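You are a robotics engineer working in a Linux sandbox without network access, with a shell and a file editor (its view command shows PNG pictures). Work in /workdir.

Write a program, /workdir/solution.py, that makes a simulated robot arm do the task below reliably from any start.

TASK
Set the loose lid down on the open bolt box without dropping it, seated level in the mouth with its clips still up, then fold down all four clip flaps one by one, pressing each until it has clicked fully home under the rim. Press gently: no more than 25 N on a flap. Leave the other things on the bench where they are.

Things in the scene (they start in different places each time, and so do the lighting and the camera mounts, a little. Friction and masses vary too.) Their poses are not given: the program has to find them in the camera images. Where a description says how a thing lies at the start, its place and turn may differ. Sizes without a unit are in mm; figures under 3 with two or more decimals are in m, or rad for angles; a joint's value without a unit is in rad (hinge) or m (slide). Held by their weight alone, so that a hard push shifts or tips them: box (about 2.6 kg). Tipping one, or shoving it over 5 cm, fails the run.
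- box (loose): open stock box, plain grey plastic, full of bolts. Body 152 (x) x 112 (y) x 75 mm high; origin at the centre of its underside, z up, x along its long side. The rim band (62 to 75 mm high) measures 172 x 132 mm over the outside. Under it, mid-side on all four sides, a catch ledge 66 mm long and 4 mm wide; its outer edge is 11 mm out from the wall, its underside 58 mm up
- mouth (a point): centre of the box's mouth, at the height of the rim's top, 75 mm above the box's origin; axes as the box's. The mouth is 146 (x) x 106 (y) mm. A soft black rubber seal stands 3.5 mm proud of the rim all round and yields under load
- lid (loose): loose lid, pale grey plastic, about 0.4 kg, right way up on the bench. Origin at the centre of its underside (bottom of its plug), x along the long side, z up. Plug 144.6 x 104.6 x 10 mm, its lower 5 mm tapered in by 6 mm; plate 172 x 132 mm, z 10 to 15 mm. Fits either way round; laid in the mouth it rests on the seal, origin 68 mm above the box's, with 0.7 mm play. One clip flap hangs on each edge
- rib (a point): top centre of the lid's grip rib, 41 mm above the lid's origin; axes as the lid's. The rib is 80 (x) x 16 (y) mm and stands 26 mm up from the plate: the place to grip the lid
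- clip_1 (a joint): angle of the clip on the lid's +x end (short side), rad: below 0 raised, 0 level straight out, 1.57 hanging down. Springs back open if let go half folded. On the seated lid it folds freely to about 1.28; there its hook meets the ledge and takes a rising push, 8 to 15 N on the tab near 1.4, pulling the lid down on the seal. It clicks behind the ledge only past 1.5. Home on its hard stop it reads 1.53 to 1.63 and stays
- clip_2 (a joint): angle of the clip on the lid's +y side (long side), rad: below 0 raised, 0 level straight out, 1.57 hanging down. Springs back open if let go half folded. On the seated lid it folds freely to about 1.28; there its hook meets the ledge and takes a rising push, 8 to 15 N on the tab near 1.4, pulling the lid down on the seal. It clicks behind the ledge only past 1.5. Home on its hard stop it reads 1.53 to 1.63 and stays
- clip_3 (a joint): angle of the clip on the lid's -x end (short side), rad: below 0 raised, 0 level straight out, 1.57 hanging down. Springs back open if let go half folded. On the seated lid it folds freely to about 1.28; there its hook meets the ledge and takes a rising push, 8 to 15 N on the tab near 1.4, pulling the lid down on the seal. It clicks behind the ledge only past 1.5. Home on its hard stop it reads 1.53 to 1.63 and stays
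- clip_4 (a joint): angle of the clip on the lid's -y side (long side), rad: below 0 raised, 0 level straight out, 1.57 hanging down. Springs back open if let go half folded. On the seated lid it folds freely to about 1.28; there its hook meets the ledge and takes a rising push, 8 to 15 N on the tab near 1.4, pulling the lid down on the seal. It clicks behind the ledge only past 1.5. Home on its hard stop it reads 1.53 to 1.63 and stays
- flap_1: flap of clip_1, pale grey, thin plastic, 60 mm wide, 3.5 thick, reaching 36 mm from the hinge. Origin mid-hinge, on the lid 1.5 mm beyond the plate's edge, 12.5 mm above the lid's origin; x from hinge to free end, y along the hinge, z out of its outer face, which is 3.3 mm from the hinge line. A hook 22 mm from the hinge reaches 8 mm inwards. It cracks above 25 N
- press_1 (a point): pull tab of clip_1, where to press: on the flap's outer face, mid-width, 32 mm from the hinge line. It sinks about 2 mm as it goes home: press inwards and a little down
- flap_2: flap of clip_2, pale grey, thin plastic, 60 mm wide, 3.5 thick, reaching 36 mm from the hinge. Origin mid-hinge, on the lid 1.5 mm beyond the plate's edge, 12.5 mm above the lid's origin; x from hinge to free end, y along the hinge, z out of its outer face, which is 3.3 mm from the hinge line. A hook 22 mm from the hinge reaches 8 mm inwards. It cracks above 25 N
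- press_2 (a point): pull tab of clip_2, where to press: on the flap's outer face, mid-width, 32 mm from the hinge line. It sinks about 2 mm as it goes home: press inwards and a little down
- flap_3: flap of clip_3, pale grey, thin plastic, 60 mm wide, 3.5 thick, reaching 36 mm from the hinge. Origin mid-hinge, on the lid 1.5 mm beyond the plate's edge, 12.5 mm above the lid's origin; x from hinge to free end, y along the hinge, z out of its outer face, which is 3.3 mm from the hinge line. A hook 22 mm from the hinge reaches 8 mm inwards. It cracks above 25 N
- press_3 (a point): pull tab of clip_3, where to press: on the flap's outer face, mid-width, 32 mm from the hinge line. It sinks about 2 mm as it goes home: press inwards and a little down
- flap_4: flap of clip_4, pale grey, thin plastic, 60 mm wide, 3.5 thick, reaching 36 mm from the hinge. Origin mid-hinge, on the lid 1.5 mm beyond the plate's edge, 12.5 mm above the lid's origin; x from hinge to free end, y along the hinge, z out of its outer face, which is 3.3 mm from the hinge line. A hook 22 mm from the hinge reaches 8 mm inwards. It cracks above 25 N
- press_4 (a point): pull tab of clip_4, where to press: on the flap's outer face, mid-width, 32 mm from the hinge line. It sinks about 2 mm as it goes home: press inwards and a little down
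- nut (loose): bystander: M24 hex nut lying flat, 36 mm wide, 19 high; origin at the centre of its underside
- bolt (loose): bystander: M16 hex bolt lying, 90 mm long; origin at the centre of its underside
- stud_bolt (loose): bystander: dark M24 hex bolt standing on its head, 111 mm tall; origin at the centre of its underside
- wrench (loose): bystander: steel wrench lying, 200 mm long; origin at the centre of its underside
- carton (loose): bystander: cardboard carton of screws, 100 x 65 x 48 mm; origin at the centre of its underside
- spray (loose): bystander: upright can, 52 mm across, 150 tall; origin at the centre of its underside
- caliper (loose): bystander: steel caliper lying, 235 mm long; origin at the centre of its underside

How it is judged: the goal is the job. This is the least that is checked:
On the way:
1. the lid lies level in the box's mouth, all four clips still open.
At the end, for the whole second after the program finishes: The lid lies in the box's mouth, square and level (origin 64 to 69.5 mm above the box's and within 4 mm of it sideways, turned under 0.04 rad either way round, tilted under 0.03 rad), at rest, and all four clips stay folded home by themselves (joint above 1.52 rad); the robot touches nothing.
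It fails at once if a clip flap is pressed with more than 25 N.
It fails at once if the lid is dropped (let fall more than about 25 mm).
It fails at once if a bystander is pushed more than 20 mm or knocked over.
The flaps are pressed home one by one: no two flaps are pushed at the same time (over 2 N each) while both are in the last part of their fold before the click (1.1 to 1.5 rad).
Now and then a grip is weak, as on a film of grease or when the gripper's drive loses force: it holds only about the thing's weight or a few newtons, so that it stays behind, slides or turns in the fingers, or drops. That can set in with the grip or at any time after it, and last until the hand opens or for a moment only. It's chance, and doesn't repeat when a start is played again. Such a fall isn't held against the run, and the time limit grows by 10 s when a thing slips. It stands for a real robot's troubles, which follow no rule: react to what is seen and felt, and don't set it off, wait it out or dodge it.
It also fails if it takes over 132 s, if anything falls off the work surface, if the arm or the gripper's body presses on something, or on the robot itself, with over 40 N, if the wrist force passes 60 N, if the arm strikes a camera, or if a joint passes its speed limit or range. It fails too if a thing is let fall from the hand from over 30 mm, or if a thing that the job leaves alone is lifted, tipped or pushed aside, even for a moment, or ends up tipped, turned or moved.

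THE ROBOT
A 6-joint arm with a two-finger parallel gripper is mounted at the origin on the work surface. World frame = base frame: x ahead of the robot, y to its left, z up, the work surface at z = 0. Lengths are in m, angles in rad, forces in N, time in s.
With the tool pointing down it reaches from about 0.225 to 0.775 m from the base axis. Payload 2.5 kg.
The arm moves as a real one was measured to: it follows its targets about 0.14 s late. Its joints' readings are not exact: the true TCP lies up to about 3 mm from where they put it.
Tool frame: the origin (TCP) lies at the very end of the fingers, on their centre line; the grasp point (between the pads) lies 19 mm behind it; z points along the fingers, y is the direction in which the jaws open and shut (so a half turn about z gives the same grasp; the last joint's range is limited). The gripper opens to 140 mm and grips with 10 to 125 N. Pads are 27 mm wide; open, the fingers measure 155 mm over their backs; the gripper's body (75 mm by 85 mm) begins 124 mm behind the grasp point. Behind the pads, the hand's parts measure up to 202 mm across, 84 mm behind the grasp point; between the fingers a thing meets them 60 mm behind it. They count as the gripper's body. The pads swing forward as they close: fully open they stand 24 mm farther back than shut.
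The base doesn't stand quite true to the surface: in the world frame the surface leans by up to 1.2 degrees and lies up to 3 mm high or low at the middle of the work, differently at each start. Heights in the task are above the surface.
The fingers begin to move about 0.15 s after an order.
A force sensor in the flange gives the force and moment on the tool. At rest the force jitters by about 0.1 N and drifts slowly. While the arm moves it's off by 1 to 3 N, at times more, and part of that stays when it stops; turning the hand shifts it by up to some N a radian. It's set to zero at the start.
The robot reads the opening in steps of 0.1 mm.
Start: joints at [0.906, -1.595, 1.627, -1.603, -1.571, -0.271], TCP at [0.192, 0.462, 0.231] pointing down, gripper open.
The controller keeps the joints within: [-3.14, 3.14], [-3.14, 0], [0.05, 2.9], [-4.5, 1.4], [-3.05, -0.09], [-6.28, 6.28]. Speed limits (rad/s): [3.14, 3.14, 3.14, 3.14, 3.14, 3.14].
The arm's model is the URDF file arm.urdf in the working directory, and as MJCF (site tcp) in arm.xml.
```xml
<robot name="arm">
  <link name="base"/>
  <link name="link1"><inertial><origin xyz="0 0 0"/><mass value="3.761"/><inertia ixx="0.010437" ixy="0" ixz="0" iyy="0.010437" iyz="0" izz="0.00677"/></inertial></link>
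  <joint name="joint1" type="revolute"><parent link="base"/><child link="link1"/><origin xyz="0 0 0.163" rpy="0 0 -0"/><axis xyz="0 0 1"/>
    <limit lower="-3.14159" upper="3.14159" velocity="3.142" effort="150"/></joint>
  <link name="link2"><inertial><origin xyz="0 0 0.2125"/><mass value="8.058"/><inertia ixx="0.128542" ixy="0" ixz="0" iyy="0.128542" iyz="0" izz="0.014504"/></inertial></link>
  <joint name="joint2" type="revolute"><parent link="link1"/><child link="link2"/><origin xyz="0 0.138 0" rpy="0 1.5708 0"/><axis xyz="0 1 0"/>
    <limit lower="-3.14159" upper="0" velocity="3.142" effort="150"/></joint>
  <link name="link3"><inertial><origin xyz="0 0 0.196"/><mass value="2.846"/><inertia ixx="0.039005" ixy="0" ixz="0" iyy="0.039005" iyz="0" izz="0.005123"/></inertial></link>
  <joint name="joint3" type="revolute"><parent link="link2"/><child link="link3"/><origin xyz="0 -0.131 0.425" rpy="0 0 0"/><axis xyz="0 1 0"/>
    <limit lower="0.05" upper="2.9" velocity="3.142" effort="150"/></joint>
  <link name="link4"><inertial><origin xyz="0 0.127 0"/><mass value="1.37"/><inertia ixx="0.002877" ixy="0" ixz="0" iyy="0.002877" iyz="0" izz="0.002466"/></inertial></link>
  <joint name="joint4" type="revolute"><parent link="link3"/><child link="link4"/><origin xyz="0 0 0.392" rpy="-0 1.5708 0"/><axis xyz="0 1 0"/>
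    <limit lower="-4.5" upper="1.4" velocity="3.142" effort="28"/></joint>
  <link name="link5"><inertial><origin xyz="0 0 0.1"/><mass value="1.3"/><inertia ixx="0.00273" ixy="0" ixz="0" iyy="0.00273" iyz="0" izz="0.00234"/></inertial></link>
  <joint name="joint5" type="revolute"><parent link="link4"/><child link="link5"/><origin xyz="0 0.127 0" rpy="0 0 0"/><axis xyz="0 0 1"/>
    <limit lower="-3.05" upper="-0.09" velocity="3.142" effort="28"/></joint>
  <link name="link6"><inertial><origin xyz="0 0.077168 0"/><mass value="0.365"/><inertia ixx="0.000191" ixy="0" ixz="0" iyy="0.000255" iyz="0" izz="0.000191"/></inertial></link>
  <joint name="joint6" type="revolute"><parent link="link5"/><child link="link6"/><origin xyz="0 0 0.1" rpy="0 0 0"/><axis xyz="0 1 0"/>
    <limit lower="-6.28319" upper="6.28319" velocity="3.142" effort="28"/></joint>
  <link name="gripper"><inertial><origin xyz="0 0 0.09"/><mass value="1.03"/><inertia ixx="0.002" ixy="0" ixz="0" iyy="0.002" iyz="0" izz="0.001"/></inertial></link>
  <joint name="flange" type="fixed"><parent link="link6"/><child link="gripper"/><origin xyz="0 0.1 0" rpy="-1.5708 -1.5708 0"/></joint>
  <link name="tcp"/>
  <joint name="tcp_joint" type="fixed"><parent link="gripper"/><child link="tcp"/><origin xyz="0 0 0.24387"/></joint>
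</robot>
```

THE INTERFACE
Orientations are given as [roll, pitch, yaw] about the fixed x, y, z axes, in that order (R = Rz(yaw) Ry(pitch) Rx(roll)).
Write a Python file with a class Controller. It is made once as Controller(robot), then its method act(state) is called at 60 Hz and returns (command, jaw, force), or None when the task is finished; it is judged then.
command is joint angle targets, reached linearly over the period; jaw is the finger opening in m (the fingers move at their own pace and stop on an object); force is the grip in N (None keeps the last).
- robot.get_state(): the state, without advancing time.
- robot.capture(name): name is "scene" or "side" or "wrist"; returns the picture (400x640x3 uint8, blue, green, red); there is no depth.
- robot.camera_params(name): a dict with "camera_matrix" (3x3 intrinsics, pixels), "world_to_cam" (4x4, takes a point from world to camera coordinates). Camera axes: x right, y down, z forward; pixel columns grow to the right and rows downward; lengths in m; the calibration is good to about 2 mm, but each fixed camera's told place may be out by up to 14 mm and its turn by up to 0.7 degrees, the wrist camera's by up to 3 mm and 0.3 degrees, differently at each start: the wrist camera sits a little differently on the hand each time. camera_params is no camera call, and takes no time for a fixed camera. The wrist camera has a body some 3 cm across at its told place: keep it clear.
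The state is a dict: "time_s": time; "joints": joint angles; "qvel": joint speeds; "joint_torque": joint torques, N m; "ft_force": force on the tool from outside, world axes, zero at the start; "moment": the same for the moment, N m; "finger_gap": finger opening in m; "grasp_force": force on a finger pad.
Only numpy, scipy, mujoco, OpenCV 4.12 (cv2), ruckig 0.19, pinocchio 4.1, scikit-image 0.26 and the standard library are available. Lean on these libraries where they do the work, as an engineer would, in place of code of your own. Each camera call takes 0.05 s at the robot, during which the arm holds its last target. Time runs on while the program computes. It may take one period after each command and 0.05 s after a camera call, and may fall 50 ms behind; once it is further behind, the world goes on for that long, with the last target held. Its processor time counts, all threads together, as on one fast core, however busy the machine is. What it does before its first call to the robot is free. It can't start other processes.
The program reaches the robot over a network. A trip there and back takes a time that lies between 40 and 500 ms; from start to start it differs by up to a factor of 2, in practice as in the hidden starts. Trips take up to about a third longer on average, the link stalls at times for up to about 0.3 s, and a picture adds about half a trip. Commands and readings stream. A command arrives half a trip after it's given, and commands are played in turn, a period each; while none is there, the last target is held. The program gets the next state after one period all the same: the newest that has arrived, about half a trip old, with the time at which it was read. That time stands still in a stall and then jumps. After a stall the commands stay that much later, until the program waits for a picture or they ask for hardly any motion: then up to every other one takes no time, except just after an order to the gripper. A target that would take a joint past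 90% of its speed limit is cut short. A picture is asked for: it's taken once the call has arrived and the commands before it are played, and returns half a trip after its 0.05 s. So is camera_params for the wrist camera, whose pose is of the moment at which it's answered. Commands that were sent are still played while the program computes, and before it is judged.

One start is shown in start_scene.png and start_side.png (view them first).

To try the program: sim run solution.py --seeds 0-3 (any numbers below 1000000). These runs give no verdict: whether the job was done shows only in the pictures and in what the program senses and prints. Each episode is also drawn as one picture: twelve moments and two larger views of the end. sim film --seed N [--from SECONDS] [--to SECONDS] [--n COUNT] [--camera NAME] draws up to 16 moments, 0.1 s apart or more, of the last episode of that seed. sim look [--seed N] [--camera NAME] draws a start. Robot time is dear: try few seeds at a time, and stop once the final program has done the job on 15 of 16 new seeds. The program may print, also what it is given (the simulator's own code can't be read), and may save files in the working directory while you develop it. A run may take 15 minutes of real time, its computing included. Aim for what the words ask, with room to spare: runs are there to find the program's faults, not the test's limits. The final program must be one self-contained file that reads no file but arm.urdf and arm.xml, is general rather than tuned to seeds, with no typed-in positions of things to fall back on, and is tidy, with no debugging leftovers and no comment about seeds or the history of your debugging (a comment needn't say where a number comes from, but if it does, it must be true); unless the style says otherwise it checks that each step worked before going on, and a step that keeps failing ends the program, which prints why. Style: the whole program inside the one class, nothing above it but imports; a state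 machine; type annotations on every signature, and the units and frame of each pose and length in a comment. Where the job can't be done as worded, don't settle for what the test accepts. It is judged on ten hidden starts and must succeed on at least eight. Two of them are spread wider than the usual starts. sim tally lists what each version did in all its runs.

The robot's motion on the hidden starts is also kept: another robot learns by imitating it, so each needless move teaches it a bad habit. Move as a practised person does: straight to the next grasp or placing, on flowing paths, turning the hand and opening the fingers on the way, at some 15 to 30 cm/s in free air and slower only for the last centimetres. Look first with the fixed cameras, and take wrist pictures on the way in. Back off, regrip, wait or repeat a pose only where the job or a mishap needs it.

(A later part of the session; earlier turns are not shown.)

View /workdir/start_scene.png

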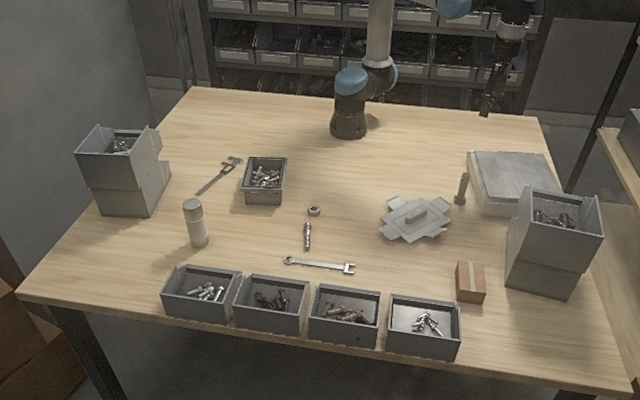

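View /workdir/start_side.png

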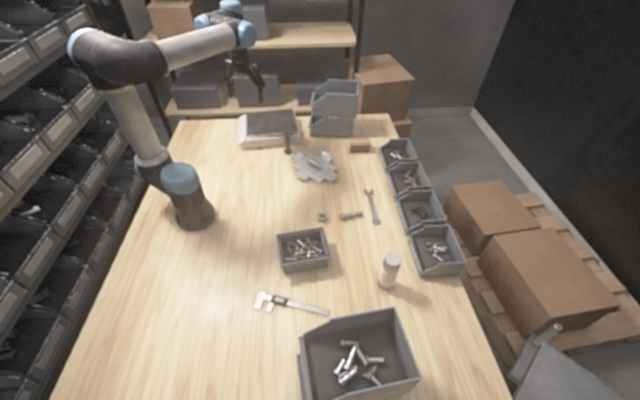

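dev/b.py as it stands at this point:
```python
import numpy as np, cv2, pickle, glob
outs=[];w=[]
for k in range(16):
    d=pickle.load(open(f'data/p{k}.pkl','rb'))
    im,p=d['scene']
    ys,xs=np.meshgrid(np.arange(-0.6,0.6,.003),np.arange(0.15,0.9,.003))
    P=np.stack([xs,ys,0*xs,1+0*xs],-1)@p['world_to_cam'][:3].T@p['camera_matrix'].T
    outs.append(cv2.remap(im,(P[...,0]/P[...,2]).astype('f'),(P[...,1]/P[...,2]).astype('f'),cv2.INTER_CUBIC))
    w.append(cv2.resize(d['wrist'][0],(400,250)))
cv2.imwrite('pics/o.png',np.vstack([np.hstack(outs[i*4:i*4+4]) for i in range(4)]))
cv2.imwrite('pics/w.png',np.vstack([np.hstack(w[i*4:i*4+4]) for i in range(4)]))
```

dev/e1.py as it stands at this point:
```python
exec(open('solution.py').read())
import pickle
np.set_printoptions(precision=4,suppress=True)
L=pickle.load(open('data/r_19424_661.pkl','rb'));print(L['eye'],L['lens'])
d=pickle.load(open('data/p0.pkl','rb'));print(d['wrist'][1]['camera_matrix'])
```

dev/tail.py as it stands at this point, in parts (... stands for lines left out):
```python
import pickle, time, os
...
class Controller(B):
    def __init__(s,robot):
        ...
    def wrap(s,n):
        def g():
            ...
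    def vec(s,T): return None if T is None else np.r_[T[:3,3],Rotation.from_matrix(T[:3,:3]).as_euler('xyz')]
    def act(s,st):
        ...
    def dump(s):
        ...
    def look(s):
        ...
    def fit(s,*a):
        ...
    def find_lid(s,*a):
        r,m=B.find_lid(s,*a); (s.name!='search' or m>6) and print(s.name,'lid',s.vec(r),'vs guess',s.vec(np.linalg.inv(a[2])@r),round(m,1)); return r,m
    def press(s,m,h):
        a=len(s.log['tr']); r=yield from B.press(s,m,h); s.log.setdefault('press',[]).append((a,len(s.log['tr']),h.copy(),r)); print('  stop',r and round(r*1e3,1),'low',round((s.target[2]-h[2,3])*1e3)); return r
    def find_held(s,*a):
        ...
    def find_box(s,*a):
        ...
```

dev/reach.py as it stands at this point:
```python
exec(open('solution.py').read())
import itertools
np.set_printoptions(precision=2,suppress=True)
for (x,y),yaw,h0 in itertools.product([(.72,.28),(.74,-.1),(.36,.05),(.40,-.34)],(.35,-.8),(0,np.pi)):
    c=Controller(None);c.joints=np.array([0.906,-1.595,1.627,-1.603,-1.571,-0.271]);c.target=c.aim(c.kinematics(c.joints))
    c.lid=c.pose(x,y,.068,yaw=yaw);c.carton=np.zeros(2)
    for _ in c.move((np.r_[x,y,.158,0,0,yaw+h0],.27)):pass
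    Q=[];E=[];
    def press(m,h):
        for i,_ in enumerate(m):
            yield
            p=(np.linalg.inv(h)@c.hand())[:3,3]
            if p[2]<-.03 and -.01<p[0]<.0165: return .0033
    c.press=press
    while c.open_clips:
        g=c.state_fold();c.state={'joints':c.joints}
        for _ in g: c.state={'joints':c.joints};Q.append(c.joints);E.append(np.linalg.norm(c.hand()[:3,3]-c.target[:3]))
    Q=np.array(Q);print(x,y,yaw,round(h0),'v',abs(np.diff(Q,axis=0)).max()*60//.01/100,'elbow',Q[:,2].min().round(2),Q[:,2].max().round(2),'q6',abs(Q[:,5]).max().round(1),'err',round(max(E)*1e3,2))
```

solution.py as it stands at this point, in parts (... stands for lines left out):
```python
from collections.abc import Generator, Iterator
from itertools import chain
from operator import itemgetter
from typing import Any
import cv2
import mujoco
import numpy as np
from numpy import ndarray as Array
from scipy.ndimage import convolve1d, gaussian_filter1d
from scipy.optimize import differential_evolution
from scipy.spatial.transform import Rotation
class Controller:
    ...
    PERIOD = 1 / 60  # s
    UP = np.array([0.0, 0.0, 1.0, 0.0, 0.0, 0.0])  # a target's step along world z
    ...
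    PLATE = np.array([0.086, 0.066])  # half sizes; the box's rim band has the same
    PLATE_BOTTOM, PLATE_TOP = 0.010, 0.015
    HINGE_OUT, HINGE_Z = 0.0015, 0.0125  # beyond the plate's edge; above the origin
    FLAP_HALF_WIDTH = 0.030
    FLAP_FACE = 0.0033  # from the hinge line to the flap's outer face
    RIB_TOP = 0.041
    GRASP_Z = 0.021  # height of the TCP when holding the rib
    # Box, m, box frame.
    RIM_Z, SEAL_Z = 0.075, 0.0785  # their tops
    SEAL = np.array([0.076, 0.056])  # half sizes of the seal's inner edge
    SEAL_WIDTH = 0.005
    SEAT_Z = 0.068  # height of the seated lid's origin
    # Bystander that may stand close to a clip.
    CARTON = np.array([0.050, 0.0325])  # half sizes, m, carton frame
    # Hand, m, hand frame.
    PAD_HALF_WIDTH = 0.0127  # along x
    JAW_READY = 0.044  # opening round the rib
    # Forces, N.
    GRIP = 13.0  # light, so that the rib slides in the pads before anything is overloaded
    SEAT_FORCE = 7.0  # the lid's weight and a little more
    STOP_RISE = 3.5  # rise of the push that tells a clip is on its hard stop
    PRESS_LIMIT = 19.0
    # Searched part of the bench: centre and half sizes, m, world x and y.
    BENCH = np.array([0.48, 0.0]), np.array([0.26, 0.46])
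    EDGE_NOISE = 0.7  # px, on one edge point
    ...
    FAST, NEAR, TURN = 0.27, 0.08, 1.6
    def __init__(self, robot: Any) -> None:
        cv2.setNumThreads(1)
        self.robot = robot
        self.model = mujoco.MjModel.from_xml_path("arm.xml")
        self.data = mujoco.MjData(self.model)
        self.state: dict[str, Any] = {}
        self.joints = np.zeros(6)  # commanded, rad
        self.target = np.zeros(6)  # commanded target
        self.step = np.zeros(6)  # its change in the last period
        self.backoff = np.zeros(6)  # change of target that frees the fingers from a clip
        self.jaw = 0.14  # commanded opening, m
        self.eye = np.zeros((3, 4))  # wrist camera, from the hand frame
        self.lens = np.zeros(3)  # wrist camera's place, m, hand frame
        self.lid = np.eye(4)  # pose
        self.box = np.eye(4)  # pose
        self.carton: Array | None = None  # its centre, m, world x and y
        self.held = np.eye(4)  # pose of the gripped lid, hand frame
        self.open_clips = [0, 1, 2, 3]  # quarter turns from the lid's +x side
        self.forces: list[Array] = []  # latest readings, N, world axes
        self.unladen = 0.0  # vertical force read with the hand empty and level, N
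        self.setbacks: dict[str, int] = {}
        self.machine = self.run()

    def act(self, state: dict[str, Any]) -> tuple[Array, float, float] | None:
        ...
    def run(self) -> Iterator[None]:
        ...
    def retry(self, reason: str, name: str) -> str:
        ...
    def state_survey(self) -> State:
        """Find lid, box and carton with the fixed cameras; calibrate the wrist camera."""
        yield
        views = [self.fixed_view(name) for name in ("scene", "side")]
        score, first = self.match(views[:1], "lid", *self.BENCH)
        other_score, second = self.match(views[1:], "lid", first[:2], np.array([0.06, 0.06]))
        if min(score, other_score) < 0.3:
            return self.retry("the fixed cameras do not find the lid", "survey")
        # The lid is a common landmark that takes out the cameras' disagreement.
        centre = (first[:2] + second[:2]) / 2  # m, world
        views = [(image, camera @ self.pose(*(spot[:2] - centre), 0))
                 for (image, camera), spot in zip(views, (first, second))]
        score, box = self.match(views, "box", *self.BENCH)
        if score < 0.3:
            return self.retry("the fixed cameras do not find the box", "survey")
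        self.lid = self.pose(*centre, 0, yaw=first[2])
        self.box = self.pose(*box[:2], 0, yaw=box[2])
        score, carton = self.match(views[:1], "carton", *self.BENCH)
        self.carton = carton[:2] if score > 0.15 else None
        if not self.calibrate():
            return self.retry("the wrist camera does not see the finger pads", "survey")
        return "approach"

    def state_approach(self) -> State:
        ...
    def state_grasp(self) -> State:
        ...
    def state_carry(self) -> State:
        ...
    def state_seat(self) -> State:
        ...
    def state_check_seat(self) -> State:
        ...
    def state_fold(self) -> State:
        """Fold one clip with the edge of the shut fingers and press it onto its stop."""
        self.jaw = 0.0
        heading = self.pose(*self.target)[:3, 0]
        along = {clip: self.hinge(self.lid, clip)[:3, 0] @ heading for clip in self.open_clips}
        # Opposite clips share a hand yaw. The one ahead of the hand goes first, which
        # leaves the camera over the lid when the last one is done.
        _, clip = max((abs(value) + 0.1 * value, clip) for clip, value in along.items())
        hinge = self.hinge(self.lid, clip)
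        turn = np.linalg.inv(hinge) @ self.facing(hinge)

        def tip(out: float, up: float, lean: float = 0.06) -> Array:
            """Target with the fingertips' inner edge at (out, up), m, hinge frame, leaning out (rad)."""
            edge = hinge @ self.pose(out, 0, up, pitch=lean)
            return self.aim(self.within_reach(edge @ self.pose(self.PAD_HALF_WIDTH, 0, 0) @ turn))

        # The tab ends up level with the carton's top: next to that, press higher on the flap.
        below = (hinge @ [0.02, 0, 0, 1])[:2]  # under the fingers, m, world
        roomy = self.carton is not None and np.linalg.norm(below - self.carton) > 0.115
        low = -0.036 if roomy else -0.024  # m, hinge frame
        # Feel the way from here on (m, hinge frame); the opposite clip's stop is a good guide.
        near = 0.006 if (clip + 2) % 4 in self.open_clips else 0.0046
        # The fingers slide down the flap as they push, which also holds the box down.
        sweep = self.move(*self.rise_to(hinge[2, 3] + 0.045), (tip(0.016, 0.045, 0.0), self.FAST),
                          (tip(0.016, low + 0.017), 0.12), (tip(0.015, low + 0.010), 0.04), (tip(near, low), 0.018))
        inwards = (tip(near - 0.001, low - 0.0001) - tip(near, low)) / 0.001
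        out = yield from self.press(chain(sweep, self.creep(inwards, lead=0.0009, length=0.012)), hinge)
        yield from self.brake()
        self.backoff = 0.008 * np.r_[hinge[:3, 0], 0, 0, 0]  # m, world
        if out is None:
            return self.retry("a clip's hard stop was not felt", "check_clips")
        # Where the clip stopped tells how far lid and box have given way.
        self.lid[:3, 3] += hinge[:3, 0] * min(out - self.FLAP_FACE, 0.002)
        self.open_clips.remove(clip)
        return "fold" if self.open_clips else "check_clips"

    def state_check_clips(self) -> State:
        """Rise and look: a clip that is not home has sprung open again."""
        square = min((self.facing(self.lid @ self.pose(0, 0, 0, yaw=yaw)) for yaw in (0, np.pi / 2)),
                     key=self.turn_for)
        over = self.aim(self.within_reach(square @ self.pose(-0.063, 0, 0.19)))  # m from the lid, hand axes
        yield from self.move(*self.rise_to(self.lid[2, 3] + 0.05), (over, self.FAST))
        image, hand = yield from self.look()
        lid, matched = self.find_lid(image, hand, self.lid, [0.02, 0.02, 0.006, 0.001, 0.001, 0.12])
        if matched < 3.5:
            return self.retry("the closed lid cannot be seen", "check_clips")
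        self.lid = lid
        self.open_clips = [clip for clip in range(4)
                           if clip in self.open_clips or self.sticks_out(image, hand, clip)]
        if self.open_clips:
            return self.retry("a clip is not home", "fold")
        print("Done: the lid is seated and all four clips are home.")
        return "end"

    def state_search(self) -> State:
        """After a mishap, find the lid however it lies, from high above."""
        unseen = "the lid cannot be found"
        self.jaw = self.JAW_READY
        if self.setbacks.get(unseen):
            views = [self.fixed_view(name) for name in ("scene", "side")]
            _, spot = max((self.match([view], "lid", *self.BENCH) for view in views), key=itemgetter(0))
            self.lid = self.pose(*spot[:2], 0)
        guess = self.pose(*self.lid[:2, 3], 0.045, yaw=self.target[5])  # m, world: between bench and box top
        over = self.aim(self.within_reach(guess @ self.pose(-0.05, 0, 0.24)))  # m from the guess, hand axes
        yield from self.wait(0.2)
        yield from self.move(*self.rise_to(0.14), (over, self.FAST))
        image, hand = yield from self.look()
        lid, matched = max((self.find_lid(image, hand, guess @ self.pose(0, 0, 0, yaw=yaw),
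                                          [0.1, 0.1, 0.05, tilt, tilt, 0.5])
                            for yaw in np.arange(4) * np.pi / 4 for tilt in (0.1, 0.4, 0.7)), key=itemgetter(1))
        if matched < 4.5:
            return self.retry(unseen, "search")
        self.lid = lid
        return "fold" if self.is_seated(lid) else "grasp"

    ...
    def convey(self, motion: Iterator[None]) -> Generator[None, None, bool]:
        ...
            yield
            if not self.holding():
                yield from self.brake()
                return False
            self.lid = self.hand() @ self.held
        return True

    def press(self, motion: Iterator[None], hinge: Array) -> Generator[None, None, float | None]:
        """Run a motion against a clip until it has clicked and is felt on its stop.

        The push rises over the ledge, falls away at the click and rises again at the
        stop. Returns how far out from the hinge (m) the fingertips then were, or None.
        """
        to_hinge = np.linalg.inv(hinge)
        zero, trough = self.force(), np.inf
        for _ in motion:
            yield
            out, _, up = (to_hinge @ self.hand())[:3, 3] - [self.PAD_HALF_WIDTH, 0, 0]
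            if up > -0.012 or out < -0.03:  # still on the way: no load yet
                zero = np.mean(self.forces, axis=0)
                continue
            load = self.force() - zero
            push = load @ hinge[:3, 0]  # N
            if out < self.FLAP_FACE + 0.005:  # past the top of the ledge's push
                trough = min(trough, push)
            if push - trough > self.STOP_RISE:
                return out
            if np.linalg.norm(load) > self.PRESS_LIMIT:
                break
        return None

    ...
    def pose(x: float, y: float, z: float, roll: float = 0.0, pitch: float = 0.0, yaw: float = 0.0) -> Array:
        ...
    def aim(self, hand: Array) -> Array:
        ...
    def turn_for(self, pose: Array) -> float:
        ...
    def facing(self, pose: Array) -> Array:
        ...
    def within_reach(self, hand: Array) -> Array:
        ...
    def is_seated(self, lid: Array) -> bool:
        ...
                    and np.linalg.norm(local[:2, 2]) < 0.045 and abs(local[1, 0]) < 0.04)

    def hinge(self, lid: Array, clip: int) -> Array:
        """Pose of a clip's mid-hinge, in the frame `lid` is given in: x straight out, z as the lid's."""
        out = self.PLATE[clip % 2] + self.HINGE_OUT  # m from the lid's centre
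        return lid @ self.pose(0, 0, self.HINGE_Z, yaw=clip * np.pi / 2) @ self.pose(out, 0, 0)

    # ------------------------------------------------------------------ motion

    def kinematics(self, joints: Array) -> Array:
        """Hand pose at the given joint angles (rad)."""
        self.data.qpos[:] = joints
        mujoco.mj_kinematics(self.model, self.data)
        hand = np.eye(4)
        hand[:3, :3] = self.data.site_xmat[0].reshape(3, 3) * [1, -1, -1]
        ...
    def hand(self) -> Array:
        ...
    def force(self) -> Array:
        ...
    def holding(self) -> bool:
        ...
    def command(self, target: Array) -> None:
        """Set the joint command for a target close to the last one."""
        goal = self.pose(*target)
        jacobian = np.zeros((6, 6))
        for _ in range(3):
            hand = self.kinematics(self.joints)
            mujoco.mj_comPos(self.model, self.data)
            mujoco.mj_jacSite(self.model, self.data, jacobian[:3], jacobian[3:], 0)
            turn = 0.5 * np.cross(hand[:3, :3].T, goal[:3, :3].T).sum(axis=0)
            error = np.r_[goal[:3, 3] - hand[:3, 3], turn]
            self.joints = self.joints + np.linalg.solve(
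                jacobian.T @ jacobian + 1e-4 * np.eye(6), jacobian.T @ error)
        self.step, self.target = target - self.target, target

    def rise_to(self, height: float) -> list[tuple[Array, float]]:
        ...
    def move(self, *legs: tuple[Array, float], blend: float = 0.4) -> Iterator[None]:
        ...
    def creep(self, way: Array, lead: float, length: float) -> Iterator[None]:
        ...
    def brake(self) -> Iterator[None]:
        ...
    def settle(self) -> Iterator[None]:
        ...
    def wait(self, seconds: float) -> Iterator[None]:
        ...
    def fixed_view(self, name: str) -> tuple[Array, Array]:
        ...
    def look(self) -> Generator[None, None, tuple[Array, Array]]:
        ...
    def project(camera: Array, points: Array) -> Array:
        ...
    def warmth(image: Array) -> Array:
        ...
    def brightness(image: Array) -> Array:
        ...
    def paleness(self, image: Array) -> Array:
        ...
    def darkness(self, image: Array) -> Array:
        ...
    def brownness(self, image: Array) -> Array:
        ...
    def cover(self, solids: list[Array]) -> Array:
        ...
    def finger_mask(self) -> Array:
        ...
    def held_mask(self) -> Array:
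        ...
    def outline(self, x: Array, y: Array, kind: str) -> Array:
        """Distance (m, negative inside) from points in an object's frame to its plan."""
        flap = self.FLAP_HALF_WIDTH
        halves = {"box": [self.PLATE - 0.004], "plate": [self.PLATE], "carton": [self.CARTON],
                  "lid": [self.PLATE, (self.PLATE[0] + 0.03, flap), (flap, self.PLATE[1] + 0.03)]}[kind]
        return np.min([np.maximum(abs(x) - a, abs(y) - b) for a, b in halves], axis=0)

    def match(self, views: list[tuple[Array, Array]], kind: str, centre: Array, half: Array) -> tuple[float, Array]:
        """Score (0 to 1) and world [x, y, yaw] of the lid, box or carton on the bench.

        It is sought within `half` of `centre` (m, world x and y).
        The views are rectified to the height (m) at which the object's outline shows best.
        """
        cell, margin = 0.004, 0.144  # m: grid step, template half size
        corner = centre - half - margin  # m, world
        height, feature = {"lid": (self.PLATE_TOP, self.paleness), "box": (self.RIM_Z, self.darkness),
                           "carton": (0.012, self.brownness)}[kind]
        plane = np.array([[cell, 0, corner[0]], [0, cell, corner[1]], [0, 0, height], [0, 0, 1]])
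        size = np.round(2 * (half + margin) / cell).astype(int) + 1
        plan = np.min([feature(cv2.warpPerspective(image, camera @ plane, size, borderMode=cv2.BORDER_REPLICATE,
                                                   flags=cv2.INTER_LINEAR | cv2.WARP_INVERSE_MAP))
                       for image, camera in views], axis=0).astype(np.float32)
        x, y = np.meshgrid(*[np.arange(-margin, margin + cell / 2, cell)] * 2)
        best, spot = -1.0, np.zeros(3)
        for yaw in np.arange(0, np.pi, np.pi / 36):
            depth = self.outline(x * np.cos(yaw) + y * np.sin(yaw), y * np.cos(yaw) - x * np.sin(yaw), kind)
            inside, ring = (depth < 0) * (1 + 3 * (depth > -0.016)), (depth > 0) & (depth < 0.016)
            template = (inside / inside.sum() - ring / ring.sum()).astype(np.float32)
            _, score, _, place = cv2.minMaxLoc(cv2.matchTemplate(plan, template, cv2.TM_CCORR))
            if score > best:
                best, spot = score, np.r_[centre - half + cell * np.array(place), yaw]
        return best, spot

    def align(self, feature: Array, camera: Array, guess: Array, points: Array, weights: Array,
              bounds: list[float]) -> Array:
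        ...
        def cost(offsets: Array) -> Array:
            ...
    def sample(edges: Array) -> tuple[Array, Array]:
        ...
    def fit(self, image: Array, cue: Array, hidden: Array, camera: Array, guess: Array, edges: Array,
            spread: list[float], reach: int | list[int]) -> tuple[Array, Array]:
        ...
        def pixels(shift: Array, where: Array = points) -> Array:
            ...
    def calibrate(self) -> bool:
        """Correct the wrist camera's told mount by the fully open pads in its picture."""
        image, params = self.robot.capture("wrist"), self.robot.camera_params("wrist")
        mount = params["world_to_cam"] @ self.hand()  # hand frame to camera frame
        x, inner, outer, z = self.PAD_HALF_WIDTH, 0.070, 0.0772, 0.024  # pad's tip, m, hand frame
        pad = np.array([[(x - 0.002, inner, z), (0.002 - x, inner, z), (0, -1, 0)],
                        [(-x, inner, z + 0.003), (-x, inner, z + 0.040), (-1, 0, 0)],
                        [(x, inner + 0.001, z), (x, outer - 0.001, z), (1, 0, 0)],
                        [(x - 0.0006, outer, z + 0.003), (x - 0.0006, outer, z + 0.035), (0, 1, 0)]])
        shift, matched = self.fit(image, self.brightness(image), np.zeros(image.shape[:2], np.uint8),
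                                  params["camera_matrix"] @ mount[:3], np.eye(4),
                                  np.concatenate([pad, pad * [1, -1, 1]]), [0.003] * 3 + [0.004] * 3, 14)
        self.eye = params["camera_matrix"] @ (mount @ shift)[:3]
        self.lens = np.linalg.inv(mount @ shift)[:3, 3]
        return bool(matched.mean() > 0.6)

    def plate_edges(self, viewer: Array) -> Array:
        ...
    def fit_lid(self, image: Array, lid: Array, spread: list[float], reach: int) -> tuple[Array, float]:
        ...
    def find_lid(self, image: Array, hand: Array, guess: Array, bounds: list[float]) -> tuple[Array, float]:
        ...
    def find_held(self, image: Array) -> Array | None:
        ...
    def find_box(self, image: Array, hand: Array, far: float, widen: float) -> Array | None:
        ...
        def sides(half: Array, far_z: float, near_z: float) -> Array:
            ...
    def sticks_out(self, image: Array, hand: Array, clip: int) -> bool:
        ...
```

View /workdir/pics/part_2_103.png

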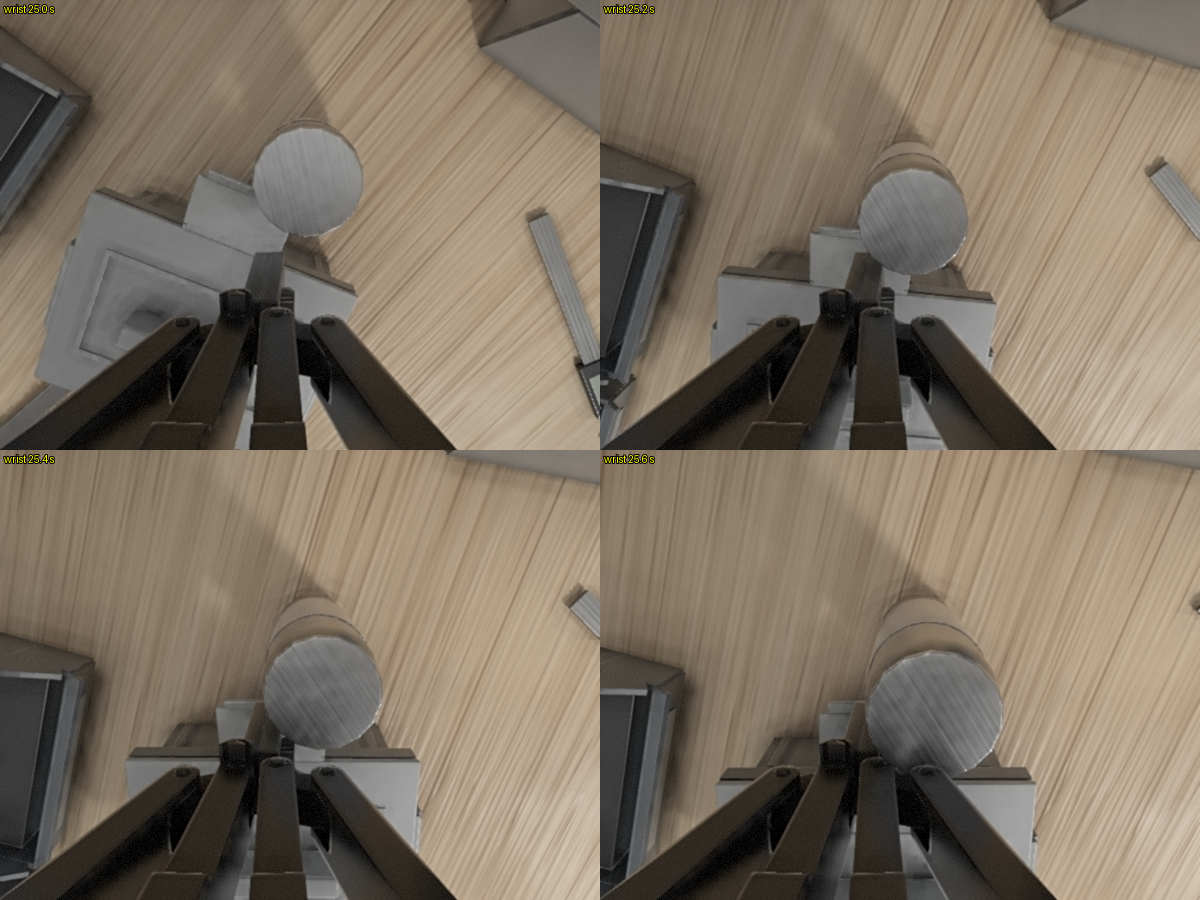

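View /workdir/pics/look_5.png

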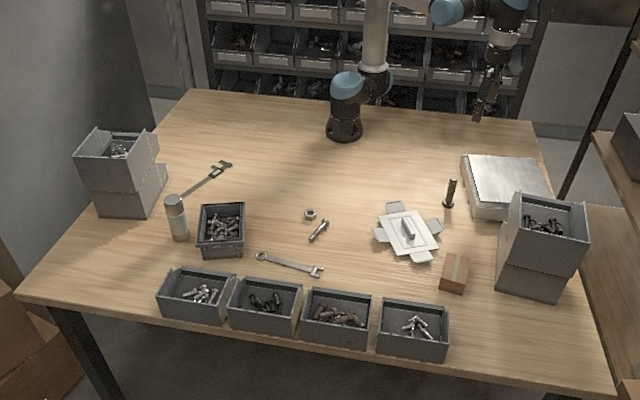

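```bash
cd /workdir && cat > dev/can0.py <<'E'
import pickle
exec(open('solution.py').read())
np.set_printoptions(precision=3,suppress=True,linewidth=170)
c=Controller(None);rows=[]
for k in range(16):
    d=pickle.load(open(f'data/p{k}.pkl','rb'))
    V=[(d[n][0],d[n][1]['camera_matrix']@d[n][1]['world_to_cam'][:3]) for n in ('scene','side')]
    sc,sp=zip(*(c.match([v],'lid',*c.BENCH) for v in V));m=np.mean(sp,0)[:2]
    V=[(i,P@c.pose(*(s[:2]-m),0)) for (i,P),s in zip(V,sp)];s,b=c.match(V,'box',*c.BENCH)
    cell=.003;plane=np.array([[cell,0,.45],[0,cell,-.62],[0,0,.15],[0,0,1]])
    W=[cv2.warpPerspective(i,P@plane,(150,150),flags=cv2.INTER_LINEAR|cv2.WARP_INVERSE_MAP) for i,P in V]
    f=np.min([c.paleness(w) for w in W],0)
    rows.append(np.hstack(W+[cv2.cvtColor((f*255).astype(np.uint8),cv2.COLOR_GRAY2BGR)]));print(k,b)
cv2.imwrite('pics/w.png',np.vstack([np.hstack(rows[i:i+4]) for i in range(0,16,4)]))
E
python dev/can0.py
```

View /workdir/pics/w.png

```text
0 [ 0.616 -0.248  0.349]
1 [0.464 0.264 2.793]
2 [ 0.48  -0.16   0.087]
3 [0.528 0.252 2.793]
4 [0.548 0.164 2.88 ]
5 [ 0.564 -0.184  2.967]
6 [0.652 0.196 3.054]
7 [ 0.548 -0.244  2.967]
8 [ 0.62  -0.148  0.262]
9 [0.556 0.196 0.262]
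10 [0.432 0.08  2.793]
11 [0.66  0.236 2.88 ]
12 [ 0.536 -0.124  2.88 ]
13 [ 0.564 -0.224  2.967]
14 [ 0.56  -0.112  0.262]
15 [0.652 0.196 2.793]
```

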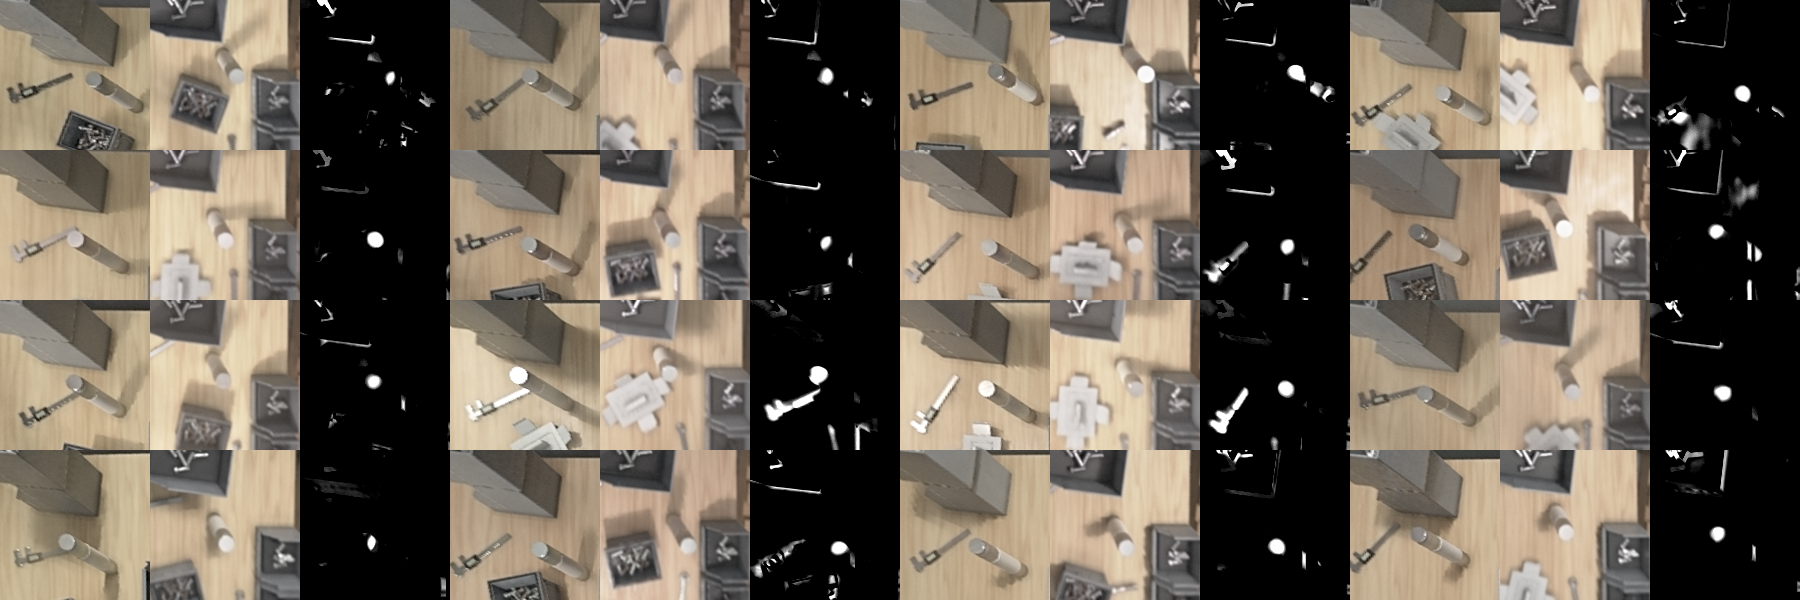

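```bash
cd /workdir && cat > dev/e1.py <<'E'
exec(open('solution.py').read())
import pickle
np.set_printoptions(precision=4,suppress=True)
L=pickle.load(open('data/r_19424_661.pkl','rb'));c=Controller(None)
n,im,h,st,*_=L['im'][-1];print(n,st['finger_gap'])
S=5;o=cv2.resize(im,None,fx=S,fy=S,interpolation=cv2.INTER_CUBIC);o=(255*(o/255.)**.55).astype(np.uint8)
for z in (0,.02,.04,.05,.06,.07,.09):
    p=c.project(L['eye'],np.array([[.0127,y,z] for y in (-.03,-.02,-.0072,.0072,.02,.03)]))*S+2
    for q in p: cv2.circle(o,tuple(q.astype(int).tolist()),3,(0,0,255),-1)
    cv2.putText(o,str(z),tuple((p[-1]-[70,0]).astype(int).tolist()),0,.6,(0,255,255),2)
cv2.imwrite('pics/w.png',o[200*S:400*S,150*S:430*S])
E
python dev/e1.py; sim film --seed 107 --from 17 --to 19 --n 2 --camera scene
```

View /workdir/pics/w.png

```text
check_clips 0.0
picture: /workdir/pics/part_3_107.png
```

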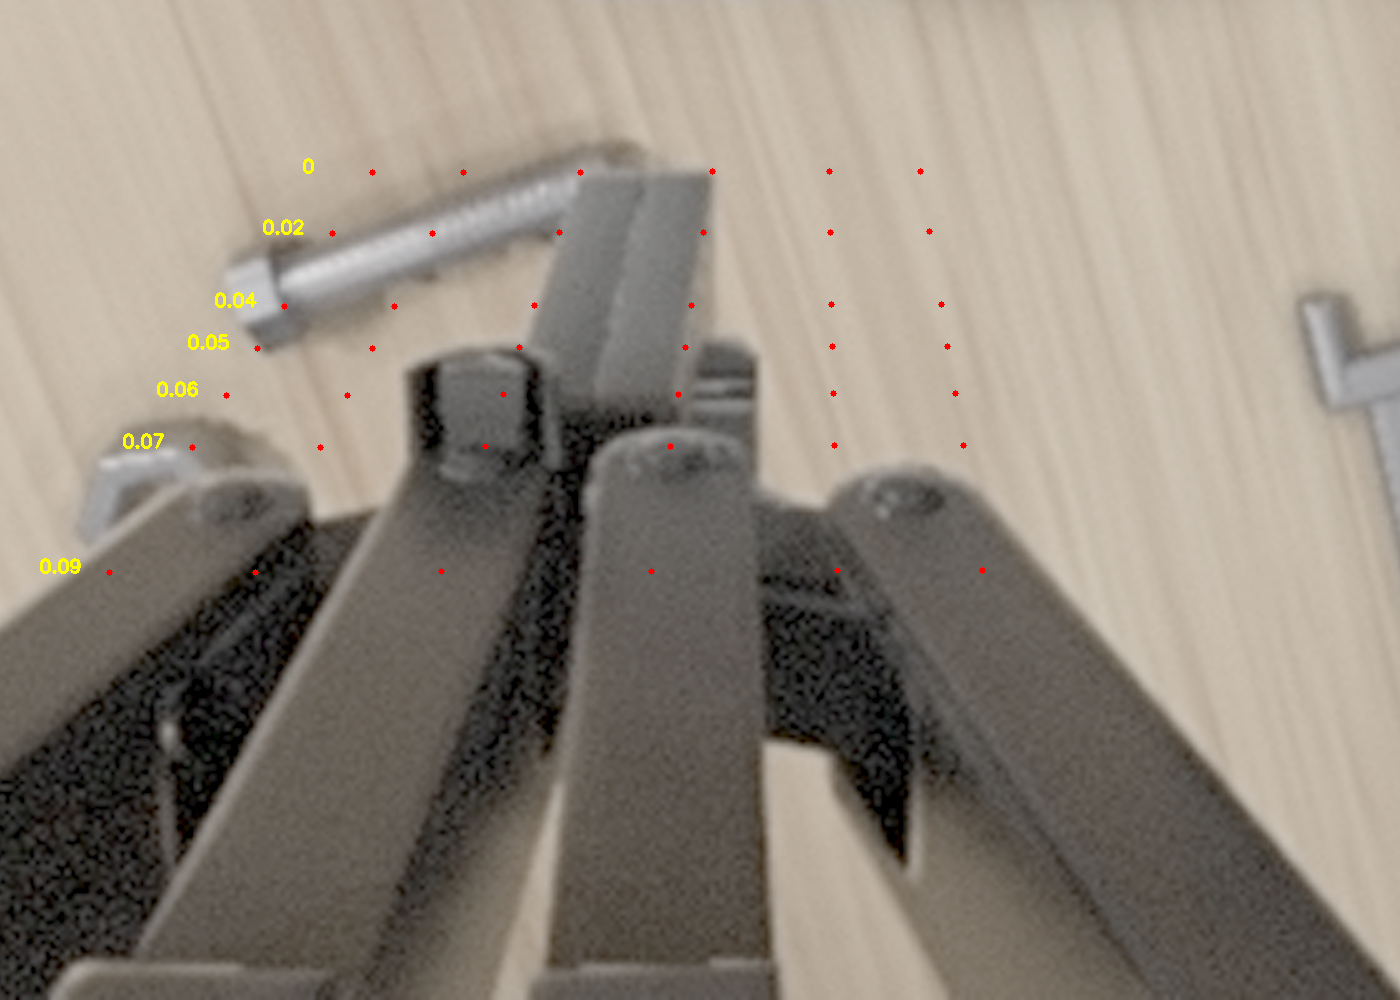

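```bash
cd /workdir && cp solution.py dev/v10.py && cat > dev/edit12.py <<'E'
s=open('solution.py').read()
def rep(a,b):
    global s
    assert s.count(a)==1,(s.count(a),a)
    s=s.replace(a,b)
rep('''    # Bystander that may stand close to a clip.
    CARTON = np.array([0.050, 0.0325])  # half sizes, m, carton frame
''','''    # Bystanders that may stand close to a clip, m, their own frames.
    CARTON = np.array([0.050, 0.0325])  # half sizes
    CAN_RADIUS, CAN_TOP = 0.026, 0.150
''')
rep('''    PAD_HALF_WIDTH = 0.0127  # along x
''','''    PAD_HALF_WIDTH, PAD_THICKNESS = 0.0127, 0.0072  # along x; along y
''')
rep('''        self.carton: Array | None = None  # its centre, m, world x and y
''','''        self.carton: Array | None = None  # from the box's centre to its, m, world x and y
        self.can: Array | None = None  # likewise
''')
rep('Find lid, box and carton with','Find lid, box, carton and can with')
rep('''        self.carton = carton[:2] if score > 0.15 else None
''','''        self.carton = (carton - box)[:2] if score > 0.15 else None
        score, can = self.match(views, "can", box[:2], np.array([0.2, 0.2]))
        self.can = (can - box)[:2] if score > 0.25 else None
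''')
rep('0.1 * value, clip)','0.02 * value, clip)')
a=s.index('        turn = np.linalg.inv(hinge) @ self.facing(hinge)');b=s.index('        # Feel the way from here on')
s=s[:a]+'''        # Next to the can the hand shifts and leans along the hinge, turns its flat side
        # to the can and presses with a corner. `stance` is the hand's pose from that spot.
        away = self.away_from_can(hinge)
        stance = (self.pose(0, 0, 0, roll=-0.3 * away) @ self.pose(0, 0, 0, yaw=-0.7 * away)
                  @ self.pose(self.PAD_HALF_WIDTH, away * self.PAD_THICKNESS, 0))
        stance = np.linalg.inv(hinge) @ self.facing(hinge @ stance)

        def tip(out: float, up: float, lean: float = 0.06) -> Array:
            """Target with the pressing spot at (out, up), m, hinge frame, the hand leaning out (rad)."""
            return self.aim(self.within_reach(hinge @ self.pose(out, 0.016 * away, up, pitch=lean) @ stance))

        # The tab ends up level with the carton's top: next to that, press higher on the flap.
        below = (hinge @ [0.02, 0, 0, 1] - self.box[:, 3])[:2]  # from the box's centre, m, world axes
        roomy = self.carton is not None and np.linalg.norm(below - self.carton) > 0.115
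        low = -0.036 if roomy else -0.024  # m, hinge frame
'''+s[b:]
rep('''                          (tip(0.016, low + 0.017), 0.12), (tip(0.015, low + 0.010), 0.04), (tip(near, low), 0.018))
''','''                          (tip(0.016, low + 0.017, 0.0), 0.12), (tip(0.015, low + 0.010, 0.02), 0.04),
                          (tip(near, low), 0.018))
''')
rep('''        out = yield from self.press(chain(sweep, self.creep(inwards, lead=0.0009, length=0.012)), hinge)
''','''        feel = self.creep(inwards, lead=0.0009, length=0.012)
        out = yield from self.press(chain(sweep, feel), hinge, np.linalg.inv(stance)[:, 3])
''')
rep('0.008 * np.r_[hinge[:3, 0], 0, 0, 0]','0.008 * np.r_[hinge[:3, 0] + away * hinge[:3, 1], 0, 0, 0]')
rep('def press(self, motion: Iterator[None], hinge: Array)','def press(self, motion: Iterator[None], hinge: Array, spot: Array)')
rep('''        stop. Returns how far out from the hinge (m) the fingertips then were, or None.
''','''        stop. `spot` is the point of the fingers that presses (m, hand frame, homogeneous).
        Returns how far out from the hinge (m) it then was, or None.
''')
rep('out, _, up = (to_hinge @ self.hand())[:3, 3] - [self.PAD_HALF_WIDTH, 0, 0]','out, _, up, _ = to_hinge @ self.hand() @ spot')
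rep('''    # ------------------------------------------------------------------ motion
''','''    def away_from_can(self, hinge: Array) -> float:
        """Way along a hinge's y (+1 or -1) that leads away from the can; 0 if it is not in the hand's way."""
        if self.can is None:
            return 0.0
        out, side = (self.box[:2, 3] + self.can - hinge[:2, 3]) @ hinge[:2, :2]  # m, hinge frame
        return -np.copysign(1.0, side) if 0 < out < 0.095 and abs(side) < 0.09 else 0.0

    # ------------------------------------------------------------------ motion
''')
rep('''        flap = self.FLAP_HALF_WIDTH
        halves''','''        if kind == "can":
            return np.hypot(x, y) - self.CAN_RADIUS
        flap = self.FLAP_HALF_WIDTH
        halves''')
rep('of the lid, box or carton on','of the lid, box, carton or can on')
rep('"carton": (0.012, self.brownness)}','"carton": (0.012, self.brownness), "can": (self.CAN_TOP, self.paleness)}')
rep('for yaw in np.arange(0, np.pi, np.pi / 36):','for yaw in [0.0] if kind == "can" else np.arange(0, np.pi, np.pi / 36):')
rep("x, inner, outer, z = self.PAD_HALF_WIDTH, 0.070, 0.0772, 0.024  # pad's tip, m, hand frame","x, inner, z = self.PAD_HALF_WIDTH, 0.070, 0.024  # pad's tip, m, hand frame\n        outer = inner + self.PAD_THICKNESS")
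open('solution.py','w').write(s)
E
python dev/edit12.py
sed -i 's/def press(s,m,h):/def press(s,m,h,sp):/; s/B.press(s,m,h);/B.press(s,m,h,sp);/; s/print(.  stop.,/print("  can",s.can,s.away_from_can(h),"stop",/' dev/tail.py
cat > dev/can0.py <<'E'
import pickle
exec(open('solution.py').read())
np.set_printoptions(precision=3,suppress=True,linewidth=170)
c=Controller(None);rows=[]
for k in range(16):
    d=pickle.load(open(f'data/p{k}.pkl','rb'))
    V=[(d[n][0],d[n][1]['camera_matrix']@d[n][1]['world_to_cam'][:3]) for n in ('scene','side')]
    sc,sp=zip(*(c.match([v],'lid',*c.BENCH) for v in V));m=np.mean(sp,0)[:2]
    V=[(i,P@c.pose(*(s[:2]-m),0)) for (i,P),s in zip(V,sp)];s,b=c.match(V,'box',*c.BENCH)
    r=c.match(V,'can',b[:2],np.array([.2,.2]));r2=c.match(V,'can',np.array([.6,-.27]),np.array([.2,.2]))
    print(k,b,round(r[0],2),(r[1]-b)[:2],'|',round(r2[0],2),r2[1][:2])
E
python dev/can0.py
```

```text
0 [ 0.616 -0.248  0.349] 0.32 [ 0.116 -0.136] | 0.32 [ 0.732 -0.386]
1 [0.464 0.264 2.793] 0.33 [-0.2    0.188] | 0.6 [ 0.676 -0.394]
2 [ 0.48  -0.16   0.087] 0.39 [0.196 0.072] | 0.71 [ 0.74  -0.402]
3 [0.528 0.252 2.793] 0.2 [-0.18   0.164] | 0.73 [ 0.728 -0.342]
4 [0.548 0.164 2.88 ] 0.18 [ 0.192 -0.172] | 0.78 [ 0.676 -0.354]
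5 [ 0.564 -0.184  2.967] 0.33 [ 0.12  -0.156] | 0.34 [ 0.684 -0.338]
6 [0.652 0.196 3.054] 0.19 [ 0.108 -0.044] | 0.56 [ 0.712 -0.33 ]
7 [ 0.548 -0.244  2.967] 0.64 [ 0.104 -0.132] | 0.65 [ 0.652 -0.374]
8 [ 0.62  -0.148  0.262] 0.17 [ 0.08  -0.008] | 0.52 [ 0.668 -0.378]
9 [0.556 0.196 0.262] 0.2 [ 0.036 -0.056] | 0.83 [ 0.652 -0.398]
10 [0.432 0.08  2.793] 0.13 [ 0.188 -0.176] | 0.71 [ 0.708 -0.354]
11 [0.66  0.236 2.88 ] 0.2 [ 0.096 -0.2  ] | 0.72 [ 0.668 -0.342]
12 [ 0.536 -0.124  2.88 ] 0.17 [ 0.132 -0.2  ] | 0.35 [ 0.652 -0.346]
13 [ 0.564 -0.224  2.967] 0.61 [ 0.152 -0.104] | 0.61 [ 0.716 -0.326]
14 [ 0.56  -0.112  0.262] 0.5 [0.028 0.032] | 0.75 [ 0.68 -0.33]
15 [0.652 0.196 2.793] 0.45 [-0.012 -0.188] | 0.61 [ 0.652 -0.37 ]
```

```bash
cd /workdir && cat > dev/edit13.py <<'E'
s=open('solution.py').read()
def rep(a,b):
    global s
    assert s.count(a)==1,(s.count(a),a)
    s=s.replace(a,b)
rep('np.array([0.2, 0.2]))\n','np.array([0.18, 0.18]), beyond=0.1)\n')
rep('''centre: Array, half: Array) -> tuple[float, Array]:''','''centre: Array, half: Array,
              beyond: float = 0.0) -> tuple[float, Array]:''')
rep('''It is sought within `half` of `centre` (m, world x and y).''','''It is sought within `half` of `centre` (m, world x and y), and at least `beyond` (m) from it.''')
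rep('''            _, score, _, place = cv2.minMaxLoc(cv2.matchTemplate(plan, template, cv2.TM_CCORR))
''','''            scores = cv2.matchTemplate(plan, template, cv2.TM_CCORR)
            rows, columns = np.indices(scores.shape, sparse=True)
            scores[np.hypot(columns * cell - half[0], rows * cell - half[1]) < beyond] = 0
            _, score, _, place = cv2.minMaxLoc(scores)
''')
open('solution.py','w').write(s)
E
python dev/edit13.py
cat > dev/can0.py <<'E'
import pickle
exec(open('solution.py').read())
np.set_printoptions(precision=2,suppress=True,linewidth=170)
c=Controller(None);D=[]
for k in range(16):
    d=pickle.load(open(f'data/p{k}.pkl','rb'))
    V=[(d[n][0],d[n][1]['camera_matrix']@d[n][1]['world_to_cam'][:3]) for n in ('scene','side')]
    sc,sp=zip(*(c.match([v],'lid',*c.BENCH) for v in V));m=np.mean(sp,0)[:2]
    V=[(i,P@c.pose(*(s[:2]-m),0)) for (i,P),s in zip(V,sp)];s,b=c.match(V,'box',*c.BENCH);D.append((V,b))
for R in (.026,.022,.019):
  c.CAN_RADIUS=R;T=[];F=[]
  for V,b in D:
    r=c.match(V,'can',b[:2],np.array([.18,.18]),.1);r2=c.match(V,'can',np.array([.6,-.27]),np.array([.18,.18]),.0)
    T.append(r2[0]);F.append(r[0] if np.linalg.norm(r[1]-r2[1])>.03 else -1)
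  print(R,np.array(T),np.array(F),sep='\n')
E
python dev/can0.py; python dev/reach.py 2>&1 | tail -3
```

```text
0.026
[0.32 0.6  0.71 0.73 0.78 0.34 0.55 0.65 0.52 0.83 0.7  0.73 0.35 0.6  0.75 0.61]
[-1.    0.25  0.25  0.21  0.07 -1.    0.18 -1.    0.13  0.09  0.12  0.1   0.12 -1.    0.19  0.42]
0.022
[0.43 0.72 0.79 0.85 0.85 0.48 0.76 0.76 0.72 0.72 0.82 0.83 0.49 0.78 0.84 0.82]
[-1.    0.28  0.26  0.29  0.07 -1.    0.23 -1.    0.16  0.12  0.12  0.13  0.15 -1.    0.23  0.44]
0.019
[0.61 0.76 0.7  0.77 0.73 0.66 0.82 0.74 0.8  0.57 0.78 0.76 0.65 0.81 0.74 0.84]
[-1.    0.3   0.32  0.37  0.09 -1.    0.29 -1.    0.21  0.1   0.13  0.18  0.19 -1.    0.27  0.5 ]
             ^
  File "<string>", line 270, in state_fold
TypeError: press() takes 2 positional arguments but 3 were given
```

```bash
cd /workdir && cat > dev/edit14.py <<'E'
s=open('solution.py').read()
def rep(a,b):
    global s
    assert s.count(a)==1,(s.count(a),a)
    s=s.replace(a,b)
rep("CAN_RADIUS, CAN_TOP = 0.026, 0.150","CAN_CORE, CAN_TOP = 0.020, 0.150  # radius of its top that both fixed cameras agree on; height")
rep("self.CAN_RADIUS","self.CAN_CORE")
rep("if score > 0.25 else","if score > 0.35 else")
rep("self.aim(self.within_reach(hinge @ self.pose(out, 0.016 * away, up, pitch=lean) @ stance))","self.aim(hinge @ self.pose(out, 0.016 * away, up, pitch=lean) @ stance)")
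rep("self.aim(self.within_reach(square @ self.pose(-0.063, 0, 0.19)))","self.aim(square @ self.pose(-0.063, 0, 0.19))")
rep("self.aim(self.within_reach(guess @ self.pose(-0.05, 0, 0.24)))","self.aim(guess @ self.pose(-0.05, 0, 0.24))")
rep("goal = self.pose(*target)","goal = self.within_reach(self.pose(*target))")
open('solution.py','w').write(s)
E
python dev/edit14.py; sed -i 's/def press(m,h)/def press(m,h,sp)/; s/(.72,.28),(.74,-.1)/(.72,.28),(.70,.24),(.66,.24),(.74,-.1)/; s/c.carton=np.zeros(2)/c.carton=np.ones(2)/' dev/reach.py; python dev/reach.py
```

```text
0.72 0.28 0.35 0 v 3.1 elbow 0.39 1.58 q6 1.6 err 0.0
0.72 0.28 0.35 3 v 2.92 elbow 0.4 1.58 q6 3.3 err 0.0
0.72 0.28 -0.8 0 v 2.06 elbow 0.41 1.48 q6 1.2 err 0.0
0.72 0.28 -0.8 3 v 2.06 elbow 0.41 1.48 q6 2.3 err 0.0
0.7 0.24 0.35 0 v 2.6 elbow 0.38 1.69 q6 1.5 err 0.0
0.7 0.24 0.35 3 v 1.97 elbow 0.39 1.69 q6 3.4 err 0.0
0.7 0.24 -0.8 0 v 1.86 elbow 0.65 1.58 q6 1.1 err 0.0
0.7 0.24 -0.8 3 v 1.66 elbow 0.65 1.58 q6 2.3 err 0.0
0.66 0.24 0.35 0 v 1.84 elbow 0.61 1.8 q6 1.5 err 0.0
0.66 0.24 0.35 3 v 1.47 elbow 0.59 1.8 q6 3.4 err 0.0
0.66 0.24 -0.8 0 v 1.88 elbow 0.88 1.71 q6 1.1 err 0.0
0.66 0.24 -0.8 3 v 1.66 elbow 0.88 1.71 q6 2.3 err 0.0
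0.74 -0.1 0.35 0 v 2.14 elbow 0.39 1.61 q6 1.0 err 0.0
0.74 -0.1 0.35 3 v 1.74 elbow 0.39 1.61 q6 3.9 err 0.0
0.74 -0.1 -0.8 0 v 1.86 elbow 0.43 1.56 q6 1.2 err 0.0
0.74 -0.1 -0.8 3 v 1.55 elbow 0.42 1.56 q6 2.7 err 0.0
0.36 0.05 0.35 0 v 2.44 elbow 1.9 2.54 q6 1.3 err 0.0
0.36 0.05 0.35 3 v 1.22 elbow 1.89 2.55 q6 4.1 err 0.0
0.36 0.05 -0.8 0 v 2.29 elbow 1.99 2.48 q6 1.4 err 0.0
0.36 0.05 -0.8 3 v 1.47 elbow 1.99 2.48 q6 2.7 err 0.0
0.4 -0.34 0.35 0 v 1.95 elbow 1.58 2.17 q6 1.6 err 0.0
0.4 -0.34 0.35 3 v 1.35 elbow 1.54 2.17 q6 4.7 err 0.0
0.4 -0.34 -0.8 0 v 1.79 elbow 1.44 2.25 q6 1.9 err 0.0
0.4 -0.34 -0.8 3 v 1.38 elbow 1.43 2.25 q6 3.4 err 0.0
```

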